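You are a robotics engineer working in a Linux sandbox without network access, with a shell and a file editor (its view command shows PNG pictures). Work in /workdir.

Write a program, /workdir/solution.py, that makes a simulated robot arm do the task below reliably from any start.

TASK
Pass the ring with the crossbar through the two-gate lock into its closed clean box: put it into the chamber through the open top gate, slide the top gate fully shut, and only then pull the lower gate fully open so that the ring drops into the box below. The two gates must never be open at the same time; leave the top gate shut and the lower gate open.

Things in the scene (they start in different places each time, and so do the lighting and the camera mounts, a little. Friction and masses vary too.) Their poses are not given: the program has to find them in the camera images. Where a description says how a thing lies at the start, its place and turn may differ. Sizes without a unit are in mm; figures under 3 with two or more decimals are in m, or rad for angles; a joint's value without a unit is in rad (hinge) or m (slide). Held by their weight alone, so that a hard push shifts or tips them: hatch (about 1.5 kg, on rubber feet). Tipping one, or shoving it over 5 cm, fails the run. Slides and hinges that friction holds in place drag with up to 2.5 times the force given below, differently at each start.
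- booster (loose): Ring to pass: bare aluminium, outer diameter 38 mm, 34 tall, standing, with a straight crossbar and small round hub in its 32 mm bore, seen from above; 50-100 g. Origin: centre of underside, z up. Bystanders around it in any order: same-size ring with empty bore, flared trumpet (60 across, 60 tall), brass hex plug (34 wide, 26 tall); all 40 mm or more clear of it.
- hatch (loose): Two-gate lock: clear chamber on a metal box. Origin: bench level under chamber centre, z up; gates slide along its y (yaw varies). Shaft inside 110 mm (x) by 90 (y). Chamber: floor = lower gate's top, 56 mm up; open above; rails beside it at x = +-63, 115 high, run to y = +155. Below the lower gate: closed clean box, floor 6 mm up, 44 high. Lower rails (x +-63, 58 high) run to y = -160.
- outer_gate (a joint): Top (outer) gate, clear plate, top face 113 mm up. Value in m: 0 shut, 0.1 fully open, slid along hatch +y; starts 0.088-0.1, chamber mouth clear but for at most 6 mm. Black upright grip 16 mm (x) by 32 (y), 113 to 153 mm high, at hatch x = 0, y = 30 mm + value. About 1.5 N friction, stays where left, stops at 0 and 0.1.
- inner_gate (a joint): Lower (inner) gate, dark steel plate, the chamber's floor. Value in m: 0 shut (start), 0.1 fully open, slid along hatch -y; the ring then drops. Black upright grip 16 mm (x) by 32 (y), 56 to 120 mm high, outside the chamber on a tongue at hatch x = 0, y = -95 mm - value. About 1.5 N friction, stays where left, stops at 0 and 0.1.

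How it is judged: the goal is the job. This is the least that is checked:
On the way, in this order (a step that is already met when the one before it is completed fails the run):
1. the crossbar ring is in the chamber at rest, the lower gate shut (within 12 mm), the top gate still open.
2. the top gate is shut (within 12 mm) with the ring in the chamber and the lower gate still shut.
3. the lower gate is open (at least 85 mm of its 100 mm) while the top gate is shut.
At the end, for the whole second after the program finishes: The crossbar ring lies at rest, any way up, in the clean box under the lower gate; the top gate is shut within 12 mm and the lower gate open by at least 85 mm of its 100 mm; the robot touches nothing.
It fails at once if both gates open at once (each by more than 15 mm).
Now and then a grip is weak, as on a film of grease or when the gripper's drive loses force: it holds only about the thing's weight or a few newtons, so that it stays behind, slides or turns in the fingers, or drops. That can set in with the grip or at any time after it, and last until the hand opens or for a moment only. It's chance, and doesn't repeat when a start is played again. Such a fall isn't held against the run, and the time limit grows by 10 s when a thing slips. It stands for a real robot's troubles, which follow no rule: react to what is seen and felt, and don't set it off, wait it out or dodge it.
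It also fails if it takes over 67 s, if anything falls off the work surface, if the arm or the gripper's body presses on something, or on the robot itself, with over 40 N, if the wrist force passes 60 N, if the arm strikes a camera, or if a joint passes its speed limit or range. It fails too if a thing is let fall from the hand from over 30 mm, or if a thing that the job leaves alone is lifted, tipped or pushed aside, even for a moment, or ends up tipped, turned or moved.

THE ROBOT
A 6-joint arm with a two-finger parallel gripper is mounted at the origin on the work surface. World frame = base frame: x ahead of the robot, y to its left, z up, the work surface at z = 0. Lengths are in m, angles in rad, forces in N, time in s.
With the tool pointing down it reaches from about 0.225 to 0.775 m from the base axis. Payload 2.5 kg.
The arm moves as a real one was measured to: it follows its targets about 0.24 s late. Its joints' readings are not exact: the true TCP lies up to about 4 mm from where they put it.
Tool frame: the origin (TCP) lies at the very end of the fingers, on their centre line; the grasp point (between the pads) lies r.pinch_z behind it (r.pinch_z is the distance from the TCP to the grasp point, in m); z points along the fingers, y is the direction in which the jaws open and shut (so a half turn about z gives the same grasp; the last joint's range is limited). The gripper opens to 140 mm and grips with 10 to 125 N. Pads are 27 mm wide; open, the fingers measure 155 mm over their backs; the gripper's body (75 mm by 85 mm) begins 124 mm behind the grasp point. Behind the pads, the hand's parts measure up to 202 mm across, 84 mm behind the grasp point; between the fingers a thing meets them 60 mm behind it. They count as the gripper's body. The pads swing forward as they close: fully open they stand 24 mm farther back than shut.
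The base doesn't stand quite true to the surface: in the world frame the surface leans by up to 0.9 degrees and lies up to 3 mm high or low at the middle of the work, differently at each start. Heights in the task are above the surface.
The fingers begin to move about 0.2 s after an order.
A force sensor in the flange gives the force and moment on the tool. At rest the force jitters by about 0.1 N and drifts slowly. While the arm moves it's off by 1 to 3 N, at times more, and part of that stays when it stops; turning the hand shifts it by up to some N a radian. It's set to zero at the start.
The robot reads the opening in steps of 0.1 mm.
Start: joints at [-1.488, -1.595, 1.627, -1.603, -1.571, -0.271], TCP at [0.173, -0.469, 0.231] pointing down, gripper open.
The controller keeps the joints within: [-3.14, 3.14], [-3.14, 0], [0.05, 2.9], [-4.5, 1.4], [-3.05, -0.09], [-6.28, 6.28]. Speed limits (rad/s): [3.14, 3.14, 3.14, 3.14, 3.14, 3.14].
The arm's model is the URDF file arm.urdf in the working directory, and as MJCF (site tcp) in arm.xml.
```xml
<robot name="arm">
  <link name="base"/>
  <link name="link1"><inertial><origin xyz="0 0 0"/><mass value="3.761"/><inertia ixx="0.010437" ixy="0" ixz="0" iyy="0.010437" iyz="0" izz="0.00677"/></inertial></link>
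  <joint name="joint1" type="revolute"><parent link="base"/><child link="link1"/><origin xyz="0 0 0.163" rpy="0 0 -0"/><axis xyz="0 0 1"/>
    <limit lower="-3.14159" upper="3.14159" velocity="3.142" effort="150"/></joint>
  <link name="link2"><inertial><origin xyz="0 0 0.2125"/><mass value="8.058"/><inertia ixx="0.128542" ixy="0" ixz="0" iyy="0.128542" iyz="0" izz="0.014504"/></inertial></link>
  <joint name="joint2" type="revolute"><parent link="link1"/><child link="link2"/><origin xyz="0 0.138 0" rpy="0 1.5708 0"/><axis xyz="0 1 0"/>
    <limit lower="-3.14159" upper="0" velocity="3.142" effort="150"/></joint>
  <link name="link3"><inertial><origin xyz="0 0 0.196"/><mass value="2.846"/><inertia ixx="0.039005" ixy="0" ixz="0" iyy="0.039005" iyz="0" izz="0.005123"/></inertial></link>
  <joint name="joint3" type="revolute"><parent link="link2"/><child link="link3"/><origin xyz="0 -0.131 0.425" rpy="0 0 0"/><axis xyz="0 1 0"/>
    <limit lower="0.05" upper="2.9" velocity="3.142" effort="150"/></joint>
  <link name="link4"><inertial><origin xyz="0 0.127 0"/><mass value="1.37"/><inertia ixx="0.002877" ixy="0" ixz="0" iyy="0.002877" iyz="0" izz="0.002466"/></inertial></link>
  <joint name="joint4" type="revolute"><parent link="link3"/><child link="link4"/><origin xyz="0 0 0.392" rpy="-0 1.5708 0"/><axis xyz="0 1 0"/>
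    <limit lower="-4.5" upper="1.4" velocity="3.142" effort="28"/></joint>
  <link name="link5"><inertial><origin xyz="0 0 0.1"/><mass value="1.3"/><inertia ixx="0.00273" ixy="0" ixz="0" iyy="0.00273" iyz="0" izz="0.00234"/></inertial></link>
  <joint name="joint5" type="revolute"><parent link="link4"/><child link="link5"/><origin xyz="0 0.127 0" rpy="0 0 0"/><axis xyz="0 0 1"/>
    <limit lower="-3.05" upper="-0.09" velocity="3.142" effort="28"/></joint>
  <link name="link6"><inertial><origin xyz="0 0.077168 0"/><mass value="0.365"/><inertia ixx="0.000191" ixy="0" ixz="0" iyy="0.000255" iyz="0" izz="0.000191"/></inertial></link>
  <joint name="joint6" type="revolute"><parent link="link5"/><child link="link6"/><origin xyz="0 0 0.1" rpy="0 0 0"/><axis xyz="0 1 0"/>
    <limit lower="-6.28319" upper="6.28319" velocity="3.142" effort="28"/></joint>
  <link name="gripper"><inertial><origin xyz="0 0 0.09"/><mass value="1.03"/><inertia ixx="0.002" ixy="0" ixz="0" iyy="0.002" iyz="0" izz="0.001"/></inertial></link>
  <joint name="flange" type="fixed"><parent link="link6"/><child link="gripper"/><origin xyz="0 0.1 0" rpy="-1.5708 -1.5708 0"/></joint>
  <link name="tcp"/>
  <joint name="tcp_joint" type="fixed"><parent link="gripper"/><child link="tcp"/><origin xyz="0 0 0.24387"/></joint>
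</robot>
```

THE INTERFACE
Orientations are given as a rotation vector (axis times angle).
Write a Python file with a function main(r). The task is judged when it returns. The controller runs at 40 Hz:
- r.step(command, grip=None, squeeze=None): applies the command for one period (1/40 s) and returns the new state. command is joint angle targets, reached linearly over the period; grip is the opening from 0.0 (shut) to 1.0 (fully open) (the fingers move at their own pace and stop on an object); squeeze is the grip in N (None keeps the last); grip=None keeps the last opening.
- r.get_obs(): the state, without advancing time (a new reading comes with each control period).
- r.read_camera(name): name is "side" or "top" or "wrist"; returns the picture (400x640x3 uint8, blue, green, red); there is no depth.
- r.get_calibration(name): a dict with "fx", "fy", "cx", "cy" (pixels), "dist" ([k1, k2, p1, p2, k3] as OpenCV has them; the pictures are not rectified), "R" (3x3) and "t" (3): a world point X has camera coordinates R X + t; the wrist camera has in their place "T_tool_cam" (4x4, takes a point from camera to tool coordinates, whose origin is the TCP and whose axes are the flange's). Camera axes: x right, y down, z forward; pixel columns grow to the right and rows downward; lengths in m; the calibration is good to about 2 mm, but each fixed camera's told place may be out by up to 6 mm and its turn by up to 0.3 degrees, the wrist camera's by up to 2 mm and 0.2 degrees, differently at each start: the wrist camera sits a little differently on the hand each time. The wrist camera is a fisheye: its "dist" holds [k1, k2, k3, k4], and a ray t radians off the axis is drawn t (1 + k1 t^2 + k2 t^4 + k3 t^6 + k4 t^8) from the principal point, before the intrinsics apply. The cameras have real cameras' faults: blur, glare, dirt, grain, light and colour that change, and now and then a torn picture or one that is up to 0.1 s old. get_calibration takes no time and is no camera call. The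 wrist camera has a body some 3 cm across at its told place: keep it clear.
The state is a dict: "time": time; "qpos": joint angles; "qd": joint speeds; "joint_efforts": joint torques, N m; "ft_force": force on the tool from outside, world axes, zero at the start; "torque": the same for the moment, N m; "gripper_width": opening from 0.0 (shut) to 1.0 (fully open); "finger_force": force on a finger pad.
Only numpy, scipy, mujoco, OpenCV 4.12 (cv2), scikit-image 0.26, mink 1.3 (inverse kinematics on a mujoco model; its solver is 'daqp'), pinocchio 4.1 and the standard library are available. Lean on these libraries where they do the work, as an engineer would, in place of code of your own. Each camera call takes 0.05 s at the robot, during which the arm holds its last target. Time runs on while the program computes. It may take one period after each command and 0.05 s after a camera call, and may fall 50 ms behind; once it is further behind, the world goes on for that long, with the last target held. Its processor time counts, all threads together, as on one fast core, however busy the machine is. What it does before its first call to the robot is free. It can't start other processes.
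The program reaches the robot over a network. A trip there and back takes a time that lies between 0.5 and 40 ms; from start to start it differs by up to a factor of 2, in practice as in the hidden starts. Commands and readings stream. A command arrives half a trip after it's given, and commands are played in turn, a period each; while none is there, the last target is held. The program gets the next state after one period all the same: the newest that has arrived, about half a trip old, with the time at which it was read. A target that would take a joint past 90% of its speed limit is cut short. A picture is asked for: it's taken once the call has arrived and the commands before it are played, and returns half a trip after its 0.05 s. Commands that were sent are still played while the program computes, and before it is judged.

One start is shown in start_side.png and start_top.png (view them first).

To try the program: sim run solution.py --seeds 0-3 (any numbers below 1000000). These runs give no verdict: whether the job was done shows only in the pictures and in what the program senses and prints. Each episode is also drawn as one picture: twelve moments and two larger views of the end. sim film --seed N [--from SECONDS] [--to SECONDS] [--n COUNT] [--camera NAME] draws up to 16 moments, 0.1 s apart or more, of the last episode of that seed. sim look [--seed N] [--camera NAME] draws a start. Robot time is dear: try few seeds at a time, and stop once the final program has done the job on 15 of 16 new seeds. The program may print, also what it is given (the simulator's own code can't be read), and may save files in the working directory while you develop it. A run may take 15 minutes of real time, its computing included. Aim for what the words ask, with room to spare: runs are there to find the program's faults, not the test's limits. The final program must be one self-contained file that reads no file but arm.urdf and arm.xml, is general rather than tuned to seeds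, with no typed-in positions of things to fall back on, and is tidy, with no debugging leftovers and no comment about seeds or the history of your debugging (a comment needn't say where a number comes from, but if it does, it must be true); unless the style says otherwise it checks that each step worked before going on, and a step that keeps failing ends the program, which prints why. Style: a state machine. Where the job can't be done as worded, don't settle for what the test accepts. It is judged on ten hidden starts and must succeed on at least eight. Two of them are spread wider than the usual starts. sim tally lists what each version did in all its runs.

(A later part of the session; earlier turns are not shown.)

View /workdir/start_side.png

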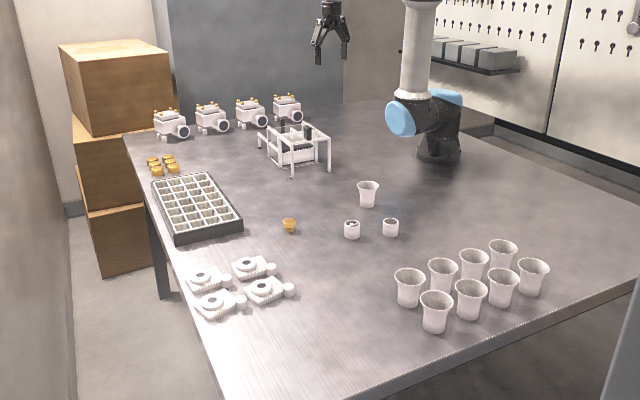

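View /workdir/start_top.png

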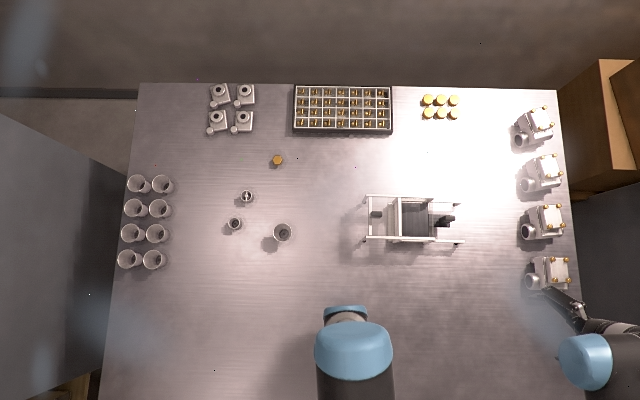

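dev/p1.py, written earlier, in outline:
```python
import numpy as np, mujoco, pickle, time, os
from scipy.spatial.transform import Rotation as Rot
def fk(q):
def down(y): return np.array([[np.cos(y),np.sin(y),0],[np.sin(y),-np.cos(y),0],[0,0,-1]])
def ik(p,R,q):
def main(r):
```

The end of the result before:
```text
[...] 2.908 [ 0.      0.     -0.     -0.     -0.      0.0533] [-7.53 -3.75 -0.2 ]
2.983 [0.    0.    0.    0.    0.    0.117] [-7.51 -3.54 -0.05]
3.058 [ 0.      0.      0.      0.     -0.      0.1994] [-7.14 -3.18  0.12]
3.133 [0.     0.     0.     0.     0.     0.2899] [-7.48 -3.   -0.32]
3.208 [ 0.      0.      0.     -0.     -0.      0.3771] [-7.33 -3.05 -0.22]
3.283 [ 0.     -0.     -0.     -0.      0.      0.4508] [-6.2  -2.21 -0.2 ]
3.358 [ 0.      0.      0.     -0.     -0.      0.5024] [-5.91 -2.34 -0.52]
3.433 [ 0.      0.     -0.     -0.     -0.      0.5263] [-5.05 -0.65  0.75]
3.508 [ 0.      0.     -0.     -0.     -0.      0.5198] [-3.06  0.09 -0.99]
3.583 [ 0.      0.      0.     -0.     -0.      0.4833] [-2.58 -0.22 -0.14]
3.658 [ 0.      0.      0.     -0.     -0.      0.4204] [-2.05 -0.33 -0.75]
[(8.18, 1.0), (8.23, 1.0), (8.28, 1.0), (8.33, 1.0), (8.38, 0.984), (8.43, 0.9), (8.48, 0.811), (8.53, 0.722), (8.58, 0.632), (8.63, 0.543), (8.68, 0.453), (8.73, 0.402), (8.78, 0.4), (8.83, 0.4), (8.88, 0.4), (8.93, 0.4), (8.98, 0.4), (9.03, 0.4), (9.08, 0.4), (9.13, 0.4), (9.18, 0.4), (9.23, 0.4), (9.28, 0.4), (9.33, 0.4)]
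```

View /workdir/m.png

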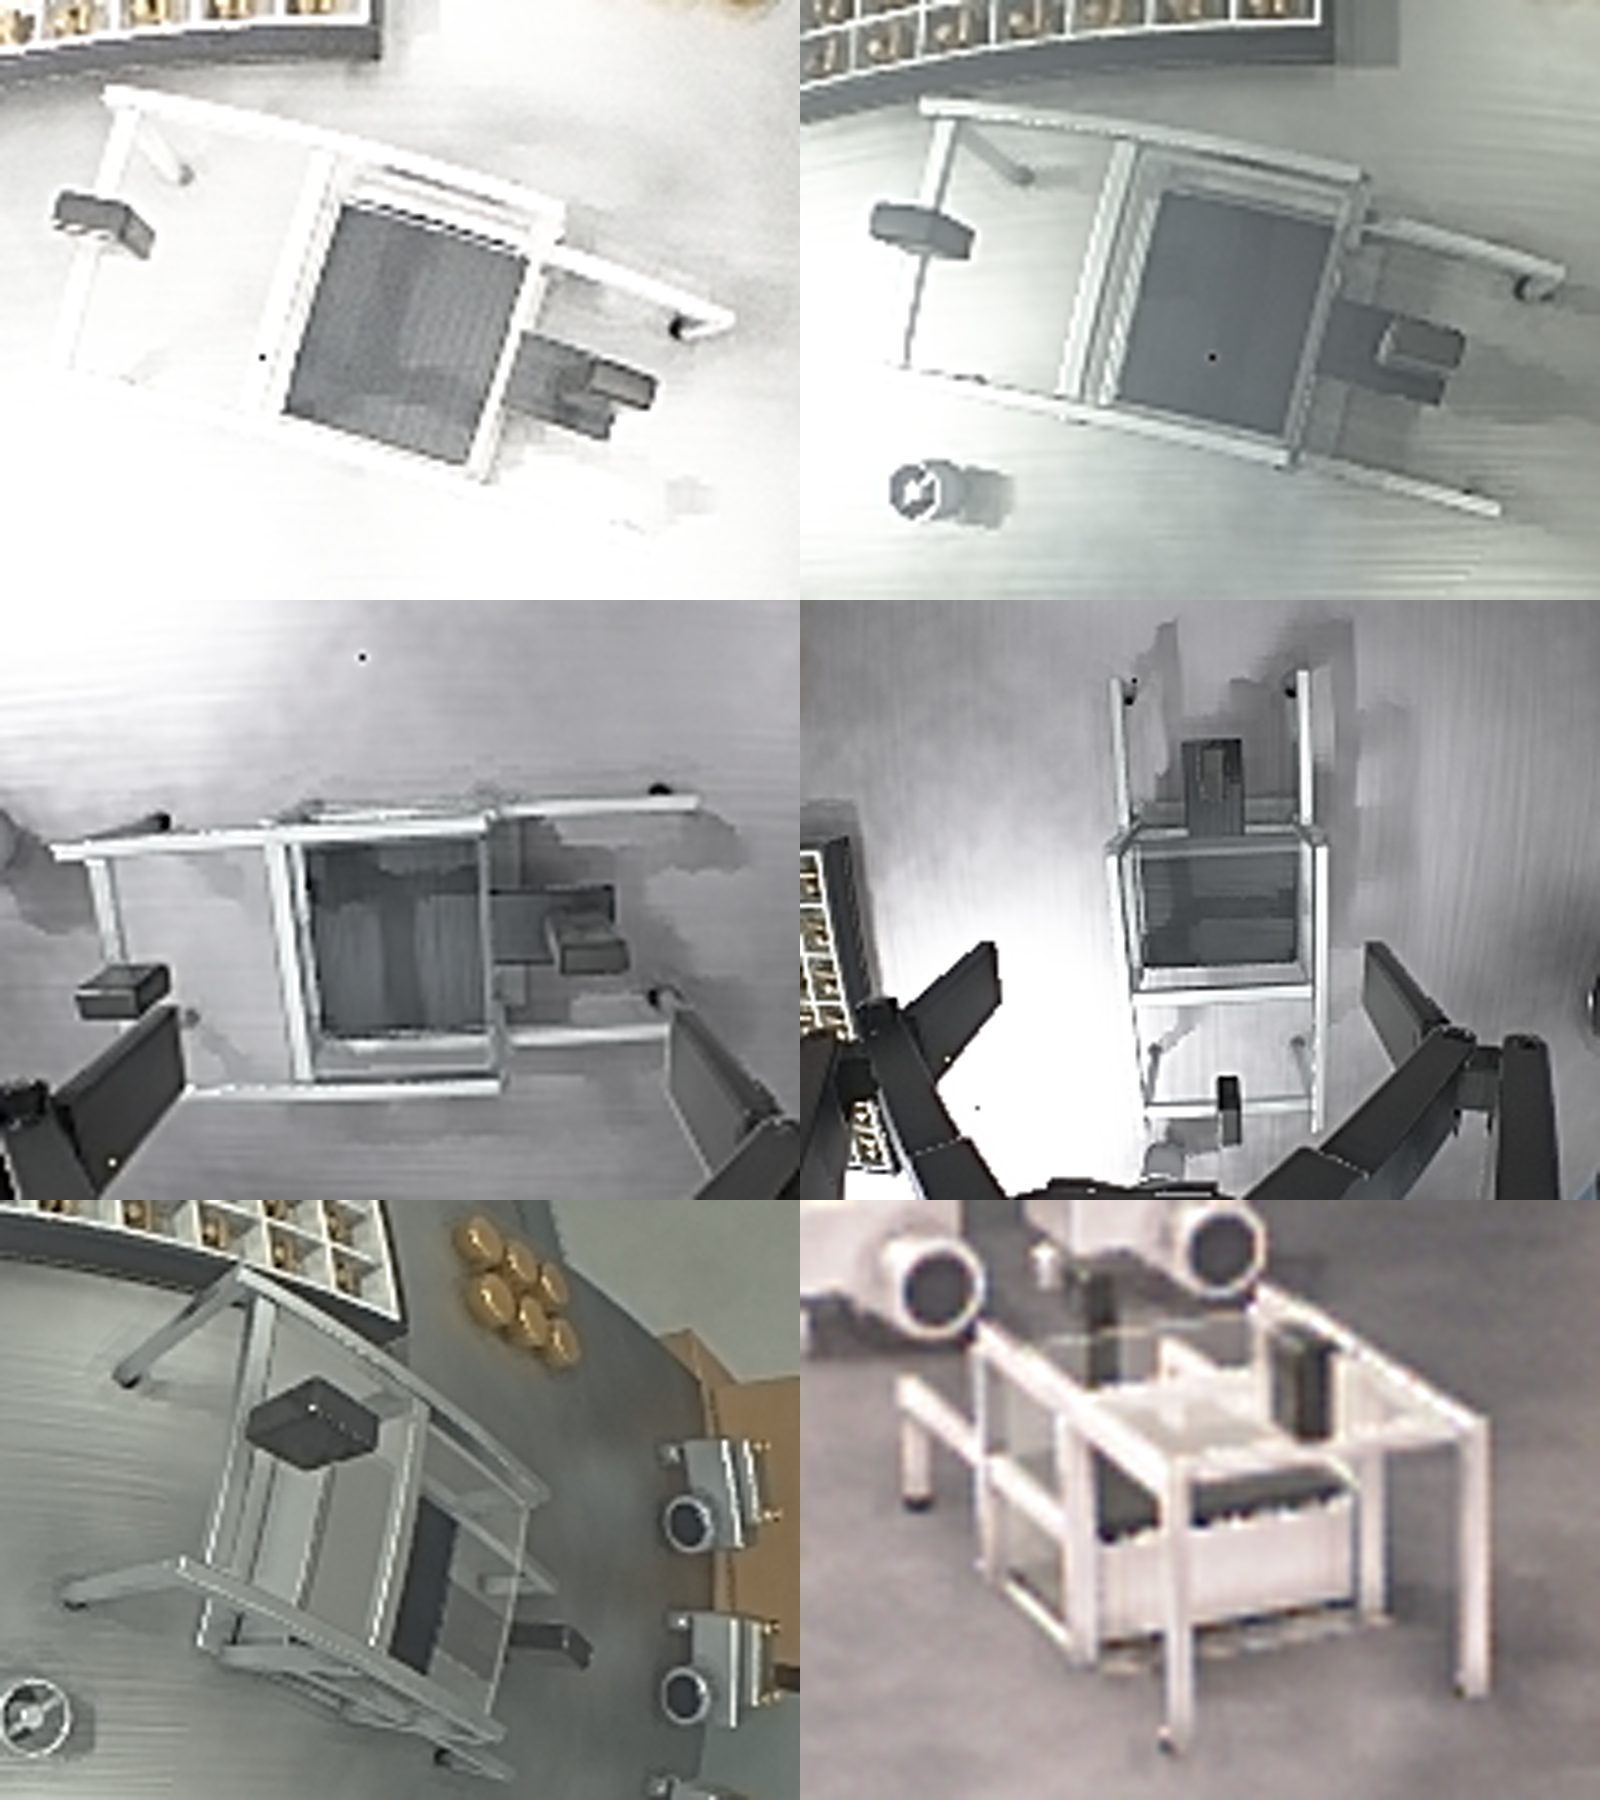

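```bash
cd /workdir; cat > dev/u.py <<'E'
import pickle,cv2,numpy as np,sys
sys.path.insert(0,'dev')
from p1 import fk
class V:
    def __init__(s,cal,im,q=None):
        s.c=cal;s.im=im;s.fish='T_tool_cam' in cal
        if s.fish:
            p,R=fk(q);T=np.array(cal['T_tool_cam']);s.R=(R@T[:3,:3]).T;s.eye=p+R@T[:3,3]
        else: s.R=np.array(cal['R']);s.eye=-s.R.T@cal['t']
    def proj(s,P):
        c=s.c;X=(P-s.eye)@s.R.T;k=c['dist']
        if s.fish:
            r=np.hypot(X[...,0],X[...,1])+1e-9;t=np.arctan2(r,X[...,2]);g=t*(1+k[0]*t**2+k[1]*t**4)/r
            x,y=X[...,0]*g,X[...,1]*g
        else:
            x,y=X[...,0]/X[...,2],X[...,1]/X[...,2];r2=x*x+y*y;g=1+k[0]*r2+k[1]*r2**2+k[4]*r2**3
            x,y=x*g+2*k[2]*x*y+k[3]*(r2+2*x*x),y*g+k[2]*(r2+2*y*y)+2*k[3]*x*y
        return np.stack([x*c['fx']+c['cx'],y*c['fy']+c['cy']],-1)
    def rect(s,x,y,z,yaw,w,h,res):
        a,b=np.meshgrid((np.arange(w)-w//2)*-res,(np.arange(h)-h//2)*-res)
        P=np.stack([x+np.cos(yaw)*b-np.sin(yaw)*a,y+np.sin(yaw)*b+np.cos(yaw)*a,a*0+z],-1)
        return cv2.remap(s.im,s.proj(P).astype('f4'),None,cv2.INTER_CUBIC)
def load(k):
    D=pickle.load(open(f'data/a{k}.pkl','rb'))
    return [V(D['cal'][n],im,o['qpos']) for n,im,o in D['shots']]
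E
python -c "
import sys;sys.path.insert(0,'dev')
from u import *
D=[load(k) for k in range(3)]
cv2.imwrite('m.png',np.vstack([np.hstack([d[i].rect(.55,.2,.034,0,640,480,.0007) for d in D]) for i in (0,9,11,13)]))
cv2.imwrite('m2.png',np.vstack([np.hstack([d[i].rect(.55,-.1,z,0,640,480,.001) for d in D]) for i,z in ((0,.115),(5,.115),(5,.056))]))
"
```

View /workdir/m.png

View /workdir/m2.png

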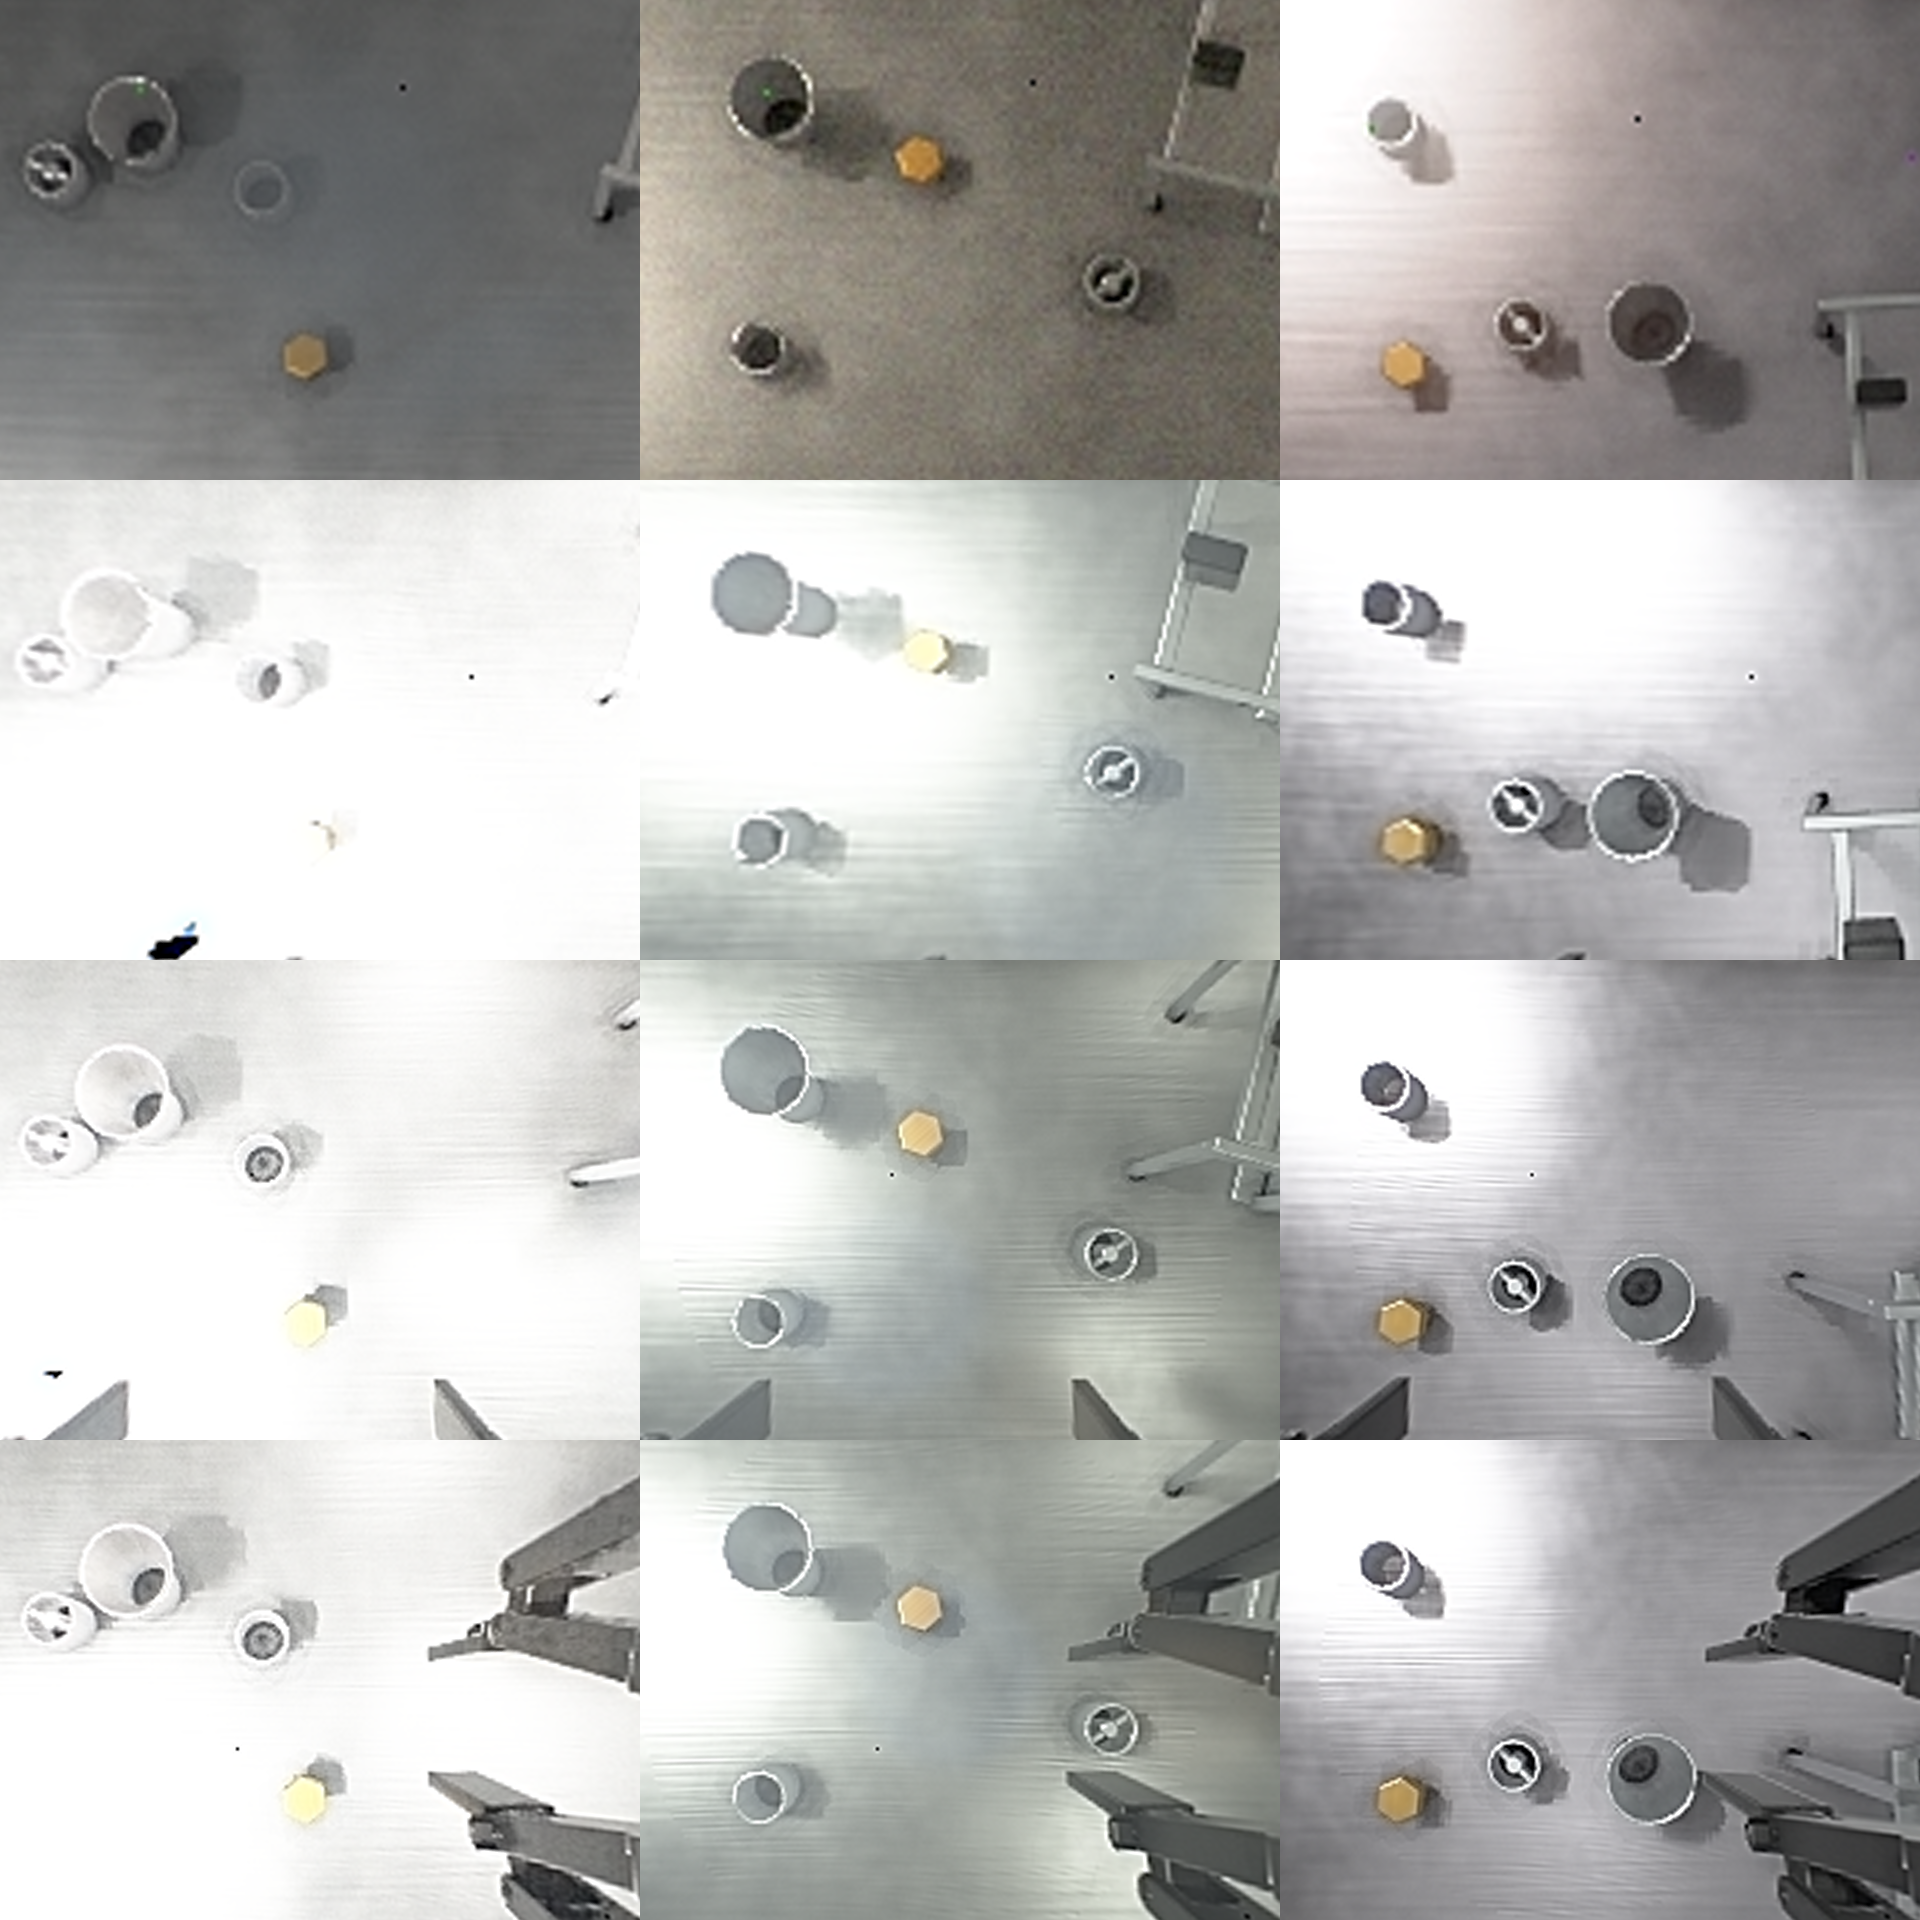

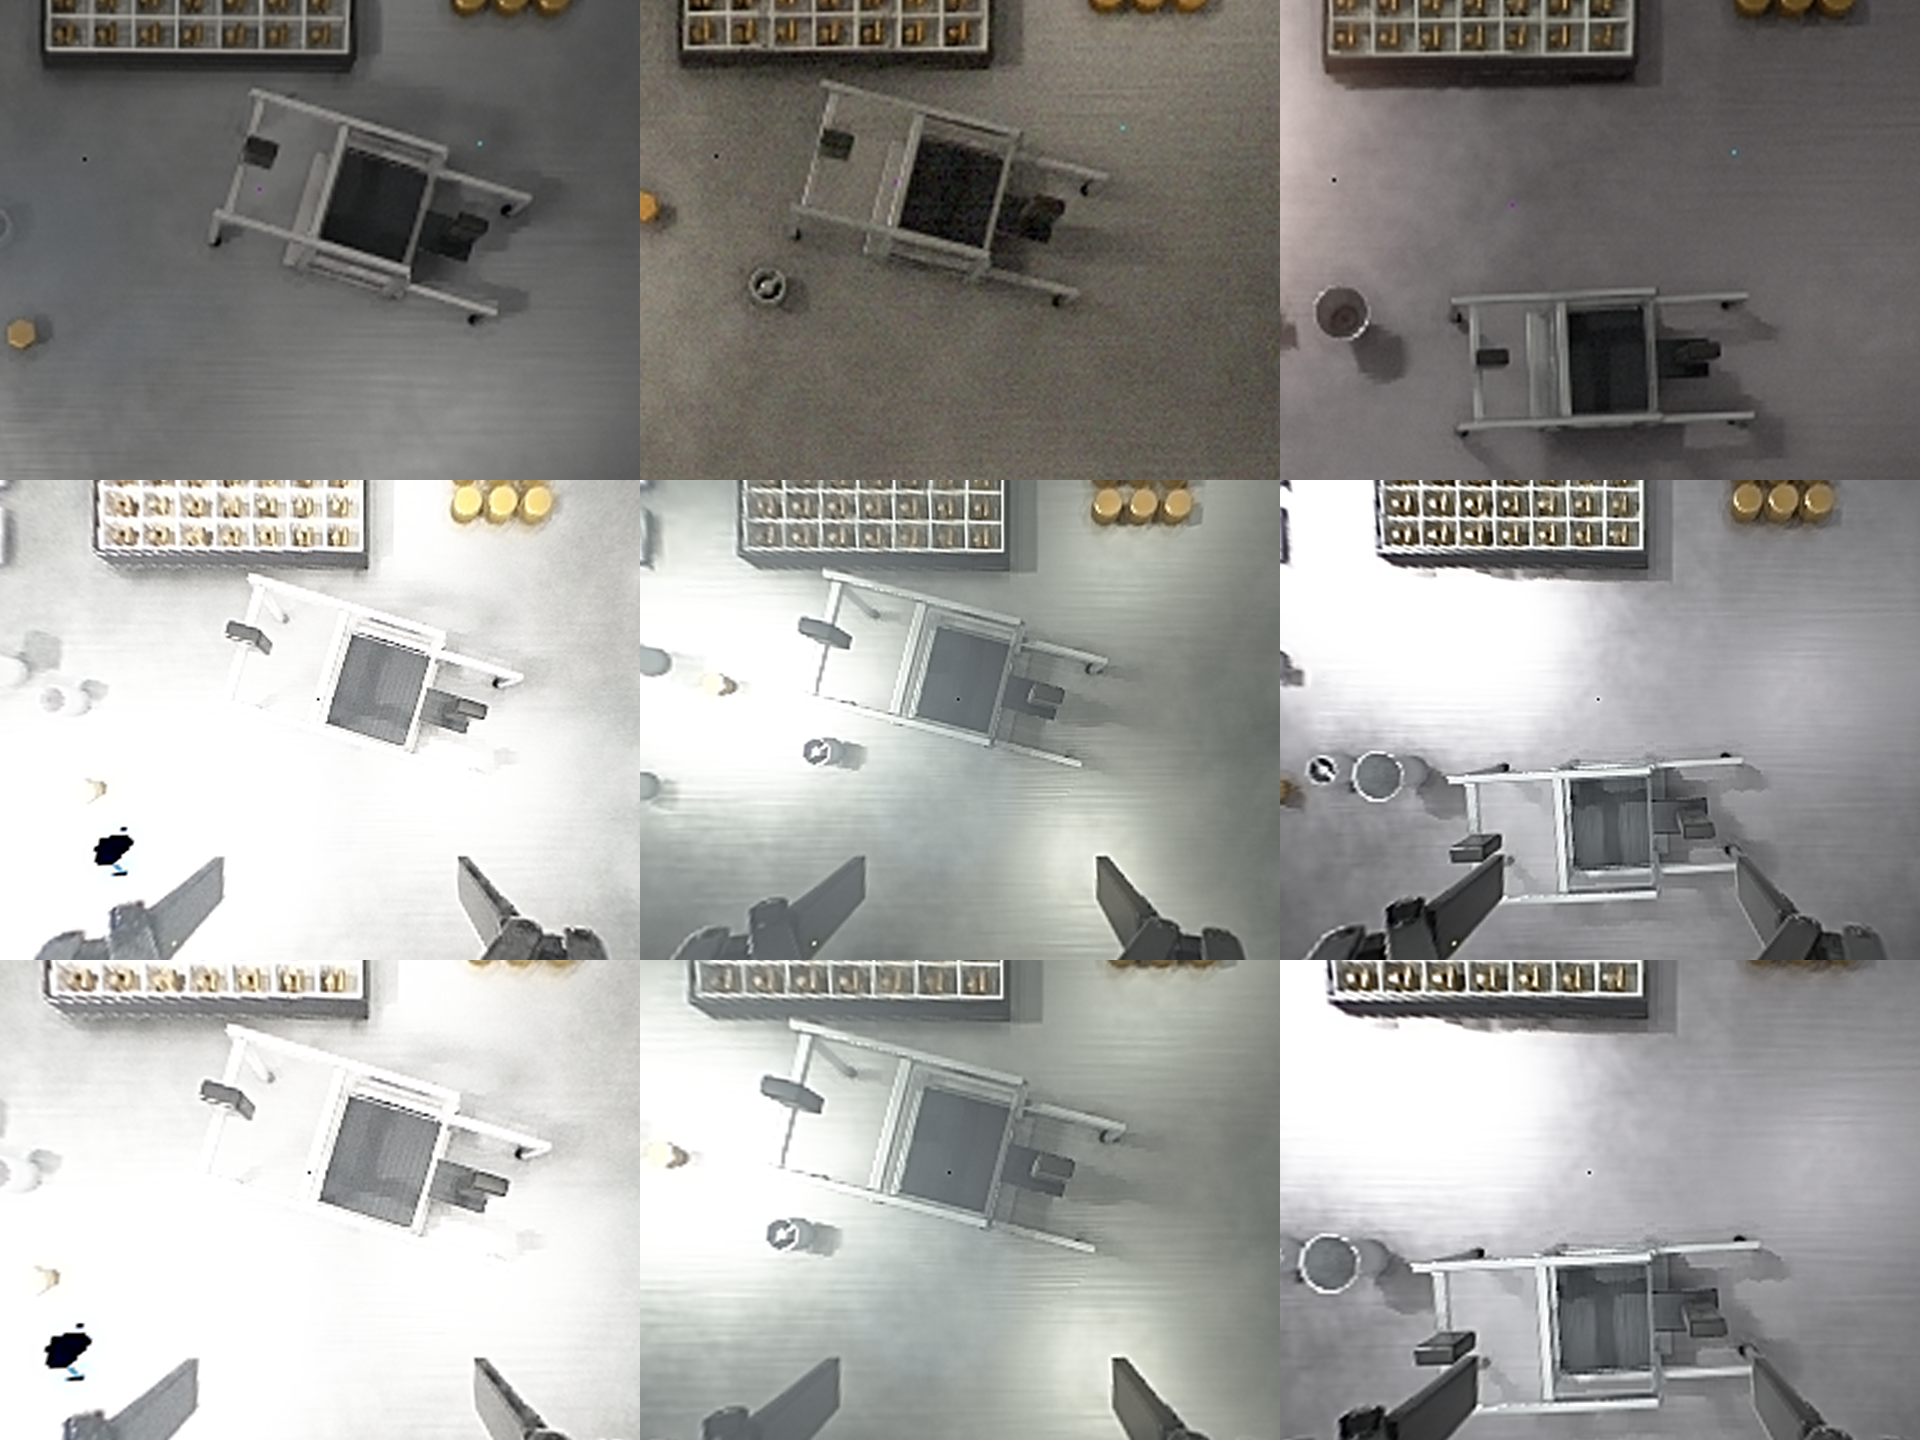

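```bash
cd /workdir; cat > dev/head.py <<'E'
"""Pass the crossbar ring through the two-gate lock.

The top camera finds things roughly and the wrist camera measures them.  A state
machine then sets the ring in the chamber, shuts the top gate and opens the lower
one, checking each step by feel and by sight.  Units: m, rad, N, s.
"""
from collections import Counter, namedtuple
from dataclasses import dataclass, replace

import cv2
import mujoco
import numpy as np
from scipy import fft, ndimage, optimize
from scipy.spatial.transform import Rotation

cv2.setNumThreads(1)

UP = np.array([0.0, 0.0, 1.0])
REACH = (0.225, 0.775)

RING_RADIUS, RING_BORE, RING_HEIGHT = 0.019, 0.016, 0.034
TRUMPET_RADIUS, TRUMPET_HEIGHT = 0.030, 0.060
PLUG_RADIUS, PLUG_HEIGHT = 0.020, 0.026

CHAMBER_HALF = (0.055, 0.045)
CHAMBER_FLOOR, BOX_FLOOR, TOP_PLATE = 0.056, 0.006, 0.113
GATE_TRAVEL = 0.100
GRIP_HALF = (0.008, 0.016)

# A gate's grip is centred on lock y = shut_y + sign * value and spans z = foot..top.
Gate = namedtuple("Gate", "name shut_y sign foot top")
OUTER = Gate("outer", 0.030, 1, 0.113, 0.153)
INNER = Gate("inner", -0.095, -1, 0.056, 0.120)


def rot_z(angle):
    c, s = np.cos(angle), np.sin(angle)
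    return np.array([[c, -s, 0], [s, c, 0], [0, 0, 1]])


def wrap(angle):
    return (angle + np.pi) % (2 * np.pi) - np.pi


E
cat > dev/vis.py <<'E'
# ---------------------------------------------------------------- pictures

class View:
    """A picture and the pose of the camera that took it."""

    def __init__(self, calibration, image, tool=None):
        self.cal = calibration
        self.image = image
        self.grey = cv2.cvtColor(image, cv2.COLOR_BGR2GRAY).astype(np.float32)
        self.fisheye = tool is not None
        if self.fisheye:
            pose = tool @ calibration["T_tool_cam"]
            self.axes, self.eye = pose[:3, :3], pose[:3, 3]
        else:
            self.axes = np.transpose(calibration["R"])
            self.eye = -self.axes @ calibration["t"]

    def project(self, points):
        """Pixel columns and rows of world points of any array shape."""
        cal, k = self.cal, [float(v) for v in self.cal["dist"]]
        x, y, z = np.moveaxis(((points - self.eye) @ self.axes).astype(np.float32), -1, 0)
        if self.fisheye:
            off = np.hypot(x, y) + 1e-9
            t = np.arctan2(off, z)
            s = t * t
            gain = t * (1 + s * (k[0] + s * (k[1] + s * (k[2] + s * k[3])))) / off
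            u, v = x * gain, y * gain
        else:
            x, y = x / z, y / z
            s = x * x + y * y
            gain = 1 + s * (k[0] + s * (k[1] + s * k[4]))
            u = x * gain + 2 * k[2] * x * y + k[3] * (s + 2 * x * x)
            v = y * gain + 2 * k[3] * x * y + k[2] * (s + 2 * y * y)
        return (u * cal["fx"] + cal["cx"]).astype(np.float32), (v * cal["fy"] + cal["cy"]).astype(np.float32)

    def sample(self, points, image=None):
        """The picture's values at a 2-D array of world points."""
        image = self.grey if image is None else image
        return cv2.remap(image, *self.project(points), cv2.INTER_CUBIC, borderMode=cv2.BORDER_REPLICATE)


def grid(centre, half, step):
    """A level grid of world points; x runs along its first axis and y along its second."""
    nx, ny = np.round(np.broadcast_to(half, 2) / step).astype(int)
    x, y = np.meshgrid(np.arange(-nx, nx + 1) * step, np.arange(-ny, ny + 1) * step, indexing="ij")
    return np.stack([x, y, 0 * x], -1) + centre


def bench_grid(step):
    """A grid over the bench ahead of the robot, and which of its points the hand can reach."""
    points = grid((REACH[1] / 2 + 0.1, 0, 0), (REACH[1] / 2 + 0.06, REACH[1]), step)
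    radius = np.hypot(points[..., 0], points[..., 1])
    return points, (radius > REACH[0]) & (radius < REACH[1] + 0.02)


def argmax(values):
    return np.unravel_index(np.argmax(values), values.shape)


# ---------------------------------------------------------------- the lock

@dataclass(frozen=True)
class Lock:
    x: float
    y: float
    z: float
    yaw: float
    outer: float = 0.094
    inner: float = 0.0

    def world(self, local):
        return np.asarray(local) @ rot_z(self.yaw).T + (self.x, self.y, self.z)

    def local(self, world):
        return (np.asarray(world) - (self.x, self.y, self.z)) @ rot_z(self.yaw)

    def grip_y(self, gate):
        return gate.shut_y + gate.sign * getattr(self, gate.name)


def line(a, b, normal, step):
    """Rows of (point, normal) along an edge; the normal points to its brighter side."""
    a, b = np.array(a, float), np.array(b, float)
    count = max(1, round(np.linalg.norm(b - a) / step))
    points = a + np.outer((np.arange(count) + 0.5) / count, b - a)
    return np.hstack([points, np.tile(normal, (count, 1))])


def outline(x0, x1, y0, y1, z, bright, step, sides="wesn"):
    """Edges of a level face that is brighter (+1) or darker (-1) than what is around it."""
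    edges = {"w": ((x0, y0, z), (x0, y1, z), (bright, 0, 0)), "e": ((x1, y0, z), (x1, y1, z), (-bright, 0, 0)),
             "s": ((x0, y0, z), (x1, y0, z), (0, bright, 0)), "n": ((x0, y1, z), (x1, y1, z), (0, -bright, 0))}
    return np.vstack([line(*edges[side], step) for side in sides])


def grip_silhouette(gate, value, eye, step):
    """Outline of a gate's black grip from the given eye point, for the gate at value 0."""
    centre = np.array([0, gate.shut_y, (gate.foot + gate.top) / 2])
    half = np.array([*GRIP_HALF, (gate.top - gate.foot) / 2])
    eye = eye - centre - (0, gate.sign * value, 0)
    unit, edges = np.eye(3), []
    for i, j, k in ((0, 1, 2), (1, 2, 0), (2, 0, 1)):
        for a, b in ((1, 1), (1, -1), (-1, 1), (-1, -1)):
            if (a * eye[i] > half[i]) != (b * eye[j] > half[j]):
                middle = (a * unit[i] + b * unit[j]) * half
                normal = np.cross(unit[k], eye - middle)
                normal *= np.sign(normal @ middle) / np.linalg.norm(normal)
                edges.append(line(centre + middle - unit[k] * half, centre + middle + unit[k] * half, normal, step))
    return np.vstack(edges)


def lock_faces(step):
    """Edges of the lock's level faces with both gates at 0: the frame's, the top gate's, the lower gate's."""
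    frame = [outline(x - 0.004, x + 0.004, y0, y1, z, 1, step, sides) for x in (-0.063, 0.063)
             for y0, y1, z, sides in ((-0.050, 0.155, 0.115, "wen"), (-0.160, -0.060, 0.058, "wes"))]
    outer = [outline(-0.055, 0.055, y - 0.004, y + 0.004, TOP_PLATE, 1, step, "sn") for y in (-0.046, 0.046)]
    inner = [outline(-0.055, 0.055, -0.045, 0.048, CHAMBER_FLOOR, -1, step, "wen"),
             outline(-0.020, 0.020, -0.115, -0.058, CHAMBER_FLOOR, -1, step / 2, "wes")]
    return np.vstack(frame), np.vstack(outer), np.vstack(inner)


def search_lock(view):
    """Rough pose of the lock as it starts, by matching its edges at every place and turn."""
    step = 0.004
    points, reachable = bench_grid(step)
    shape = [fft.next_fast_len(n + 20) for n in reachable.shape]
    frame, outer, inner = lock_faces(step)
    outer[:, 1] += Lock.outer
    edges = np.vstack([frame, outer, inner])
    levels = []
    for z, rows in ((0.114, edges[:, 2] > 0.1), (0.057, edges[:, 2] < 0.1)):
        plane = np.log(np.maximum(view.sample(points + z * UP, cv2.GaussianBlur(view.grey, (0, 0), 0.8)), 0) + 20)
        along_x, along_y = np.gradient(plane)
        slope = along_x + 1j * along_y
        levels.append((fft.fft2(slope / (abs(slope) + 0.03), shape), edges[rows]))
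    best = (-np.inf, None)
    for yaw in np.radians(np.arange(-180, 180, 3)):
        spectrum = 0
        for picture, rows in levels:
            cells = np.round(rows[:, :3] @ rot_z(yaw).T / step).astype(int)
            template = np.zeros(shape, np.complex64)
            template[cells[:, 0], cells[:, 1]] = (rows[:, 3] + 1j * rows[:, 4]) * np.exp(1j * yaw)
            spectrum = spectrum + picture * fft.fft2(template).conj()
        score = fft.ifft2(spectrum).real[:reachable.shape[0], :reachable.shape[1]] * reachable
        cell = argmax(score)
        if score[cell] > best[0]:
            best = (score[cell], Lock(*points[cell], yaw))
    return best[1], best[0] / len(edges)


class LockMatcher:
    """Scores poses near a given one by the contrast across the lock's edges in one view."""

    def __init__(self, view, lock):
        step, eye = 0.005, lock.local(view.eye)
        frame, outer, inner = lock_faces(step)
        outer = np.vstack([outer, grip_silhouette(OUTER, lock.outer, eye, step / 3)])
        inner = np.vstack([inner, grip_silhouette(INNER, lock.inner, eye, step / 2)])
        self.view = view
        self.edges = np.vstack([frame, outer, inner])
        self.part = np.repeat(["frame", "outer", "inner"], [len(frame), len(outer), len(inner)])
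        self.slide = np.stack([1.0 * (self.part == "outer"), -1.0 * (self.part == "inner")], 1)
        self.blur(0.6)

    def blur(self, pixels):
        self.image = cv2.GaussianBlur(self.view.grey, (0, 0), pixels)

    def contrast(self, lock, gap=0.002):
        points = self.edges[:, :3].copy()
        points[:, 1] += self.slide @ (lock.outer, lock.inner)
        across = gap * self.edges[:, 3:]
        bright, dark = self.view.sample(lock.world([points + across, points - across]), self.image)
        return bright - dark

    def score(self, lock, gap):
        contrast = self.contrast(lock, gap)
        return np.mean(contrast / np.sqrt(abs(contrast) + 10))

    def support(self, lock, part):
        """Share of a part's edges that show in the picture, less the share that show reversed."""
        return np.mean(np.tanh(self.contrast(lock)[self.part == part] / 6))


def fit_lock(views, lock, names, rough=False):
    """Refines the named fields of a lock's pose on the views."""
    scale = np.array([0.008 if name == "yaw" else 0.001 for name in names])
    for gap, pixels in ((0.005, 1.5), (0.002, 0.6))[0 if rough else 1:]:
        matchers = [LockMatcher(view, lock) for view in views]
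        for matcher in matchers:
            matcher.blur(pixels)
        start = np.array([getattr(lock, name) for name in names])

        def moved(change):
            return replace(lock, **dict(zip(names, start + change * scale)))

        result = optimize.minimize(lambda change: -sum(m.score(moved(change), gap) for m in matchers),
                                   np.zeros(len(names)), method="Nelder-Mead",
                                   options=dict(initial_simplex=1000 * gap * np.eye(len(names) + 1, len(names), -1),
                                                xatol=0.2, fatol=0.01, maxfev=250))
        lock = moved(result.x)
    return lock


def read_gate(views, lock, gate):
    """The lock with a gate's value found anywhere along its travel."""
    def score(value):
        trial = replace(lock, **{gate.name: value})
        return sum(LockMatcher(view, trial).score(trial, 0.003) for view in views)
    return replace(lock, **{gate.name: max(np.arange(-0.003, GATE_TRAVEL + 0.004, 0.003), key=score)})


# ---------------------------------------------------------------- the rings and their neighbours

def correlate(plane, window, patterns):
    """Normalised correlation of a picture with the best of some patterns, inside a window."""
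    weight = (window / window.sum()).astype(np.float32)
    plane = plane - plane.mean()
    variance = cv2.filter2D(plane * plane, -1, weight) - cv2.filter2D(plane, -1, weight) ** 2
    best = None
    for pattern in patterns:
        pattern = pattern - (pattern * weight).sum()
        kernel = pattern * weight / np.sqrt((pattern ** 2 * weight).sum())
        match = cv2.filter2D(plane, -1, kernel.astype(np.float32))
        best = match if best is None else np.maximum(best, match)
    return best / np.sqrt(np.maximum(variance, 0) + 16)


def soft_step(distance):
    return 0.5 + 0.5 * np.tanh(distance / 0.0012)


def rim_score(plane, step, radius):
    """How much each place looks like the centre of a bright rim around a darker bore."""
    r = np.linalg.norm(grid(0, radius + 0.002, step), axis=-1)
    window = soft_step(radius - r) * soft_step(r - radius + 0.009)
    return correlate(plane, window, [soft_step(r - radius + 0.0035)])


def crossbar_score(plane, step):
    """How much each place looks like the hub of a bright bar across a bore."""
    points = grid(0, RING_BORE, step)
    r = np.linalg.norm(points, axis=-1)
    bars = [np.maximum(soft_step(0.005 - r), soft_step(0.0022 - abs(points @ rot_z(angle)[0])))
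            for angle in np.radians(np.arange(0, 180, 15))]
    return correlate(plane, soft_step(0.0135 - r), bars)


def ring_score(view, points, step):
    """How much each grid point looks like the centre of the crossbar ring's top."""
    plane = view.sample(points)
    rim, bar = rim_score(plane, step, RING_RADIUS), crossbar_score(plane, step)
    return np.sqrt(np.maximum(rim, 0) * np.maximum(bar, 0))


def peaks(score, points, count, apart=0.03):
    """The highest few (score, point) of a map."""
    score, found = score.copy(), []
    for _ in range(count):
        cell = argmax(score)
        found.append((float(score[cell]), points[cell]))
        score[np.linalg.norm(points - points[cell], axis=-1) < apart] = -np.inf
    return found


def fit_ring(views, base, spread, heights):
    """(score, base point) of the standing crossbar ring near a guess, trying the given height changes."""
    step, margin = 0.001, 22
    best = (-np.inf, base)
    for change in heights:
        points = grid(base + (RING_HEIGHT + change) * UP, spread + margin * step, step)
        score = np.mean([ring_score(view, points, step) for view in views], 0)[margin:-margin, margin:-margin]
        cell = argmax(score)
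        if score[cell] > best[0]:
            best = (float(score[cell]), points[margin:, margin:][cell] - RING_HEIGHT * UP)
    return best


E
cat > dev/t1.py <<'E'
import sys,time,pickle;sys.path.insert(0,'dev')
from p1 import fk
exec(open('dev/head.py').read()+open('dev/vis.py').read())
def load(k):
    D=pickle.load(open(f'data/a{k}.pkl','rb'));o=[]
    for n,im,ob in D['shots']:
        T=np.eye(4);T[:3,3],T[:3,:3]=fk(ob['qpos'])
        o.append(View(D['cal'][n],im,T if n=='wrist' else None))
    return o
def show(v,L,z):
    P=L.world(grid((0,0,z),(.09,.18),.0005)); im=v.sample(P,v.image)
    for y in range(-180,181,10): im[::(4 if y%50==0 else 20),y*2+360]=(0,0,255)
    for x in range(-90,91,10): im[x*2+180,::(4 if x%50==0 else 20)]=(0,0,255)
    return im
rows=[]
for k in range(3):
    V=load(k);t=time.time();L,s=search_lock(V[0]);print(k,L,s,time.time()-t)
    L=fit_lock([V[0]],L,('x','y','yaw','outer'),True);print(L)
    print('wrist search',search_lock(V[5]))
    t=time.time();L=fit_lock([V[5],V[9]],L,('x','y','yaw'),True);L=fit_lock([V[5],V[9]],L,('x','y','z','yaw','outer'),True);print(L,time.time()-t,[[round(LockMatcher(v,L).support(L,p),2) for p in('frame','outer','inner')] for v in (V[5],V[9])])
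    t=time.time();print(read_gate([V[5]],L,OUTER).outer,read_gate([V[5]],L,INNER).inner,time.time()-t)
    rows.append(np.hstack([show(V[5],L,.114),show(V[5],L,.057)]))
    P,ok=bench_grid(.002);P=P+.034*UP
    for i in (0,9,11):
        t=time.time();pk=peaks(ring_score(V[i],P,.002)*ok,P,4);print(i,[(round(s,2),p[:2].round(3).tolist()) for s,p in pk],time.time()-t)
    t=time.time();print(fit_ring([V[9],V[11]],pk[0][1]-.034*UP,.01,np.arange(-.012,.0121,.002)),time.time()-t)
cv2.imwrite('m.png',np.vstack(rows))
E
python dev/t1.py | sed 's/np.float64//g'
```

View /workdir/m.png

```text
0 Lock(x=(0.5955), y=(-0.156), z=(0.0), yaw=(-0.3141592653589793), outer=0.094, inner=0.0) 0.51921993 0.29638123512268066
Lock(x=(0.5935135510987836), y=(-0.16078773869902369), z=(0.0), yaw=(-0.2986159957932041), outer=(0.09841248484320161), inner=0.0)
wrist search (Lock(x=(0.5915), y=(-0.156), z=(0.0), yaw=(-0.3141592653589793), outer=0.094, inner=0.0), np.float32(0.35053533))
Lock(x=(0.5884203773567519), y=(-0.1588238166514997), z=(-0.0004074784331687892), yaw=(-0.29396977934261903), outer=(0.09747732468227387), inner=0.0) 0.06979966163635254 [[np.float32(0.64), np.float32(0.64), np.float32(0.77)], [np.float32(0.68), np.float32(0.71), np.float32(0.66)]]
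0.099 0.0 0.10384321212768555
0 [(0.63, [0.6, 0.39]), (0.44, [0.546, -0.116]), (0.42, [0.598, -0.32]), (0.41, [0.322, 0.59])] 0.2631363868713379
9 [(0.7, [0.592, 0.392]), (0.51, [0.282, -0.548]), (0.5, [0.476, -0.56]), (0.5, [0.272, -0.194])] 0.24353957176208496
11 [(0.58, [0.592, 0.392]), (0.5, [0.294, 0.478]), (0.5, [0.58, -0.54]), (0.49, [0.6, -0.312])] 0.24582314491271973
(0.6544407606124878, array([0.5905, 0.389 , 0.004 ])) 0.32190394401550293
1 Lock(x=(0.6115), y=(-0.092), z=(0.0), yaw=(-0.2617993877991494), outer=0.094, inner=0.0) 0.4508166 0.2910027503967285
Lock(x=(0.6077720455689986), y=(-0.09781493057500207), z=(0.0), yaw=(-0.24817852297756807), outer=(0.09745205544386693), inner=0.0)
wrist search (Lock(x=(0.5995), y=(-0.096), z=(0.0), yaw=(-0.2617993877991494), outer=0.094, inner=0.0), np.float32(0.48076224))
Lock(x=(0.599500431092229), y=(-0.09863641608278097), z=(-0.003267117857360057), yaw=(-0.2490541859091617), outer=(0.09821090282815287), inner=0.0) 0.08172392845153809 [[np.float32(0.83), np.float32(0.71), np.float32(0.73)], [np.float32(0.85), np.float32(0.68), np.float32(0.52)]]
0.099 0.0 0.09940838813781738
0 [(0.74, [0.522, 0.094]), (0.48, [0.134, -0.776]), (0.47, [0.55, -0.078]), (0.45, [0.794, 0.026])] 0.2653481960296631
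9 [(0.78, [0.514, 0.094]), (0.5, [0.466, 0.34]), (0.49, [0.056, 0.31]), (0.47, [0.546, -0.162])] 0.23565101623535156
11 [(0.68, [0.514, 0.094]), (0.55, [0.05, 0.732]), (0.46, [0.696, -0.17]), (0.45, [0.298, 0.476])] 0.23130393028259277
(0.7348055243492126, array([ 0.5125,  0.094 , -0.002 ])) 0.245405912399292
2 Lock(x=(0.43550000000000005), y=(-0.112), z=(0.0), yaw=(0.05235987755982989), outer=0.094, inner=0.0) 0.5922859 0.2667510509490967
Lock(x=(0.4357454063065819), y=(-0.12248727793693152), z=(0.0), yaw=(0.052375929494395575), outer=(0.1035655645790543), inner=0.0)
wrist search (Lock(x=(0.43550000000000005), y=(-0.108), z=(0.0), yaw=(0.05235987755982989), outer=0.094, inner=0.0), np.float32(0.55899006))
Lock(x=(0.43349754887447145), y=(-0.1043305269403797), z=(-0.0053747389702768775), yaw=(0.05295989736828889), outer=(0.09034342677564676), inner=0.0) 0.0824120044708252 [[np.float32(0.84), np.float32(0.74), np.float32(0.42)], [np.float32(0.83), np.float32(0.7), np.float32(0.51)]]
0.093 0.003 0.10227489471435547
0 [(0.85, [0.492, 0.256]), (0.49, [0.788, -0.026]), (0.47, [0.788, 0.02]), (0.47, [0.79, 0.066])] 0.23129796981811523
9 [(0.76, [0.492, 0.26]), (0.47, [0.056, 0.316]), (0.46, [0.786, -0.066]), (0.46, [0.134, 0.184])] 0.22951197624206543
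11 [(0.77, [0.49, 0.26]), (0.53, [0.39, -0.232]), (0.52, [0.3, 0.48]), (0.48, [0.786, 0.028])] 0.2324368953704834
(0.7937758564949036, array([ 0.4895,  0.261 , -0.004 ])) 0.25489211082458496
```

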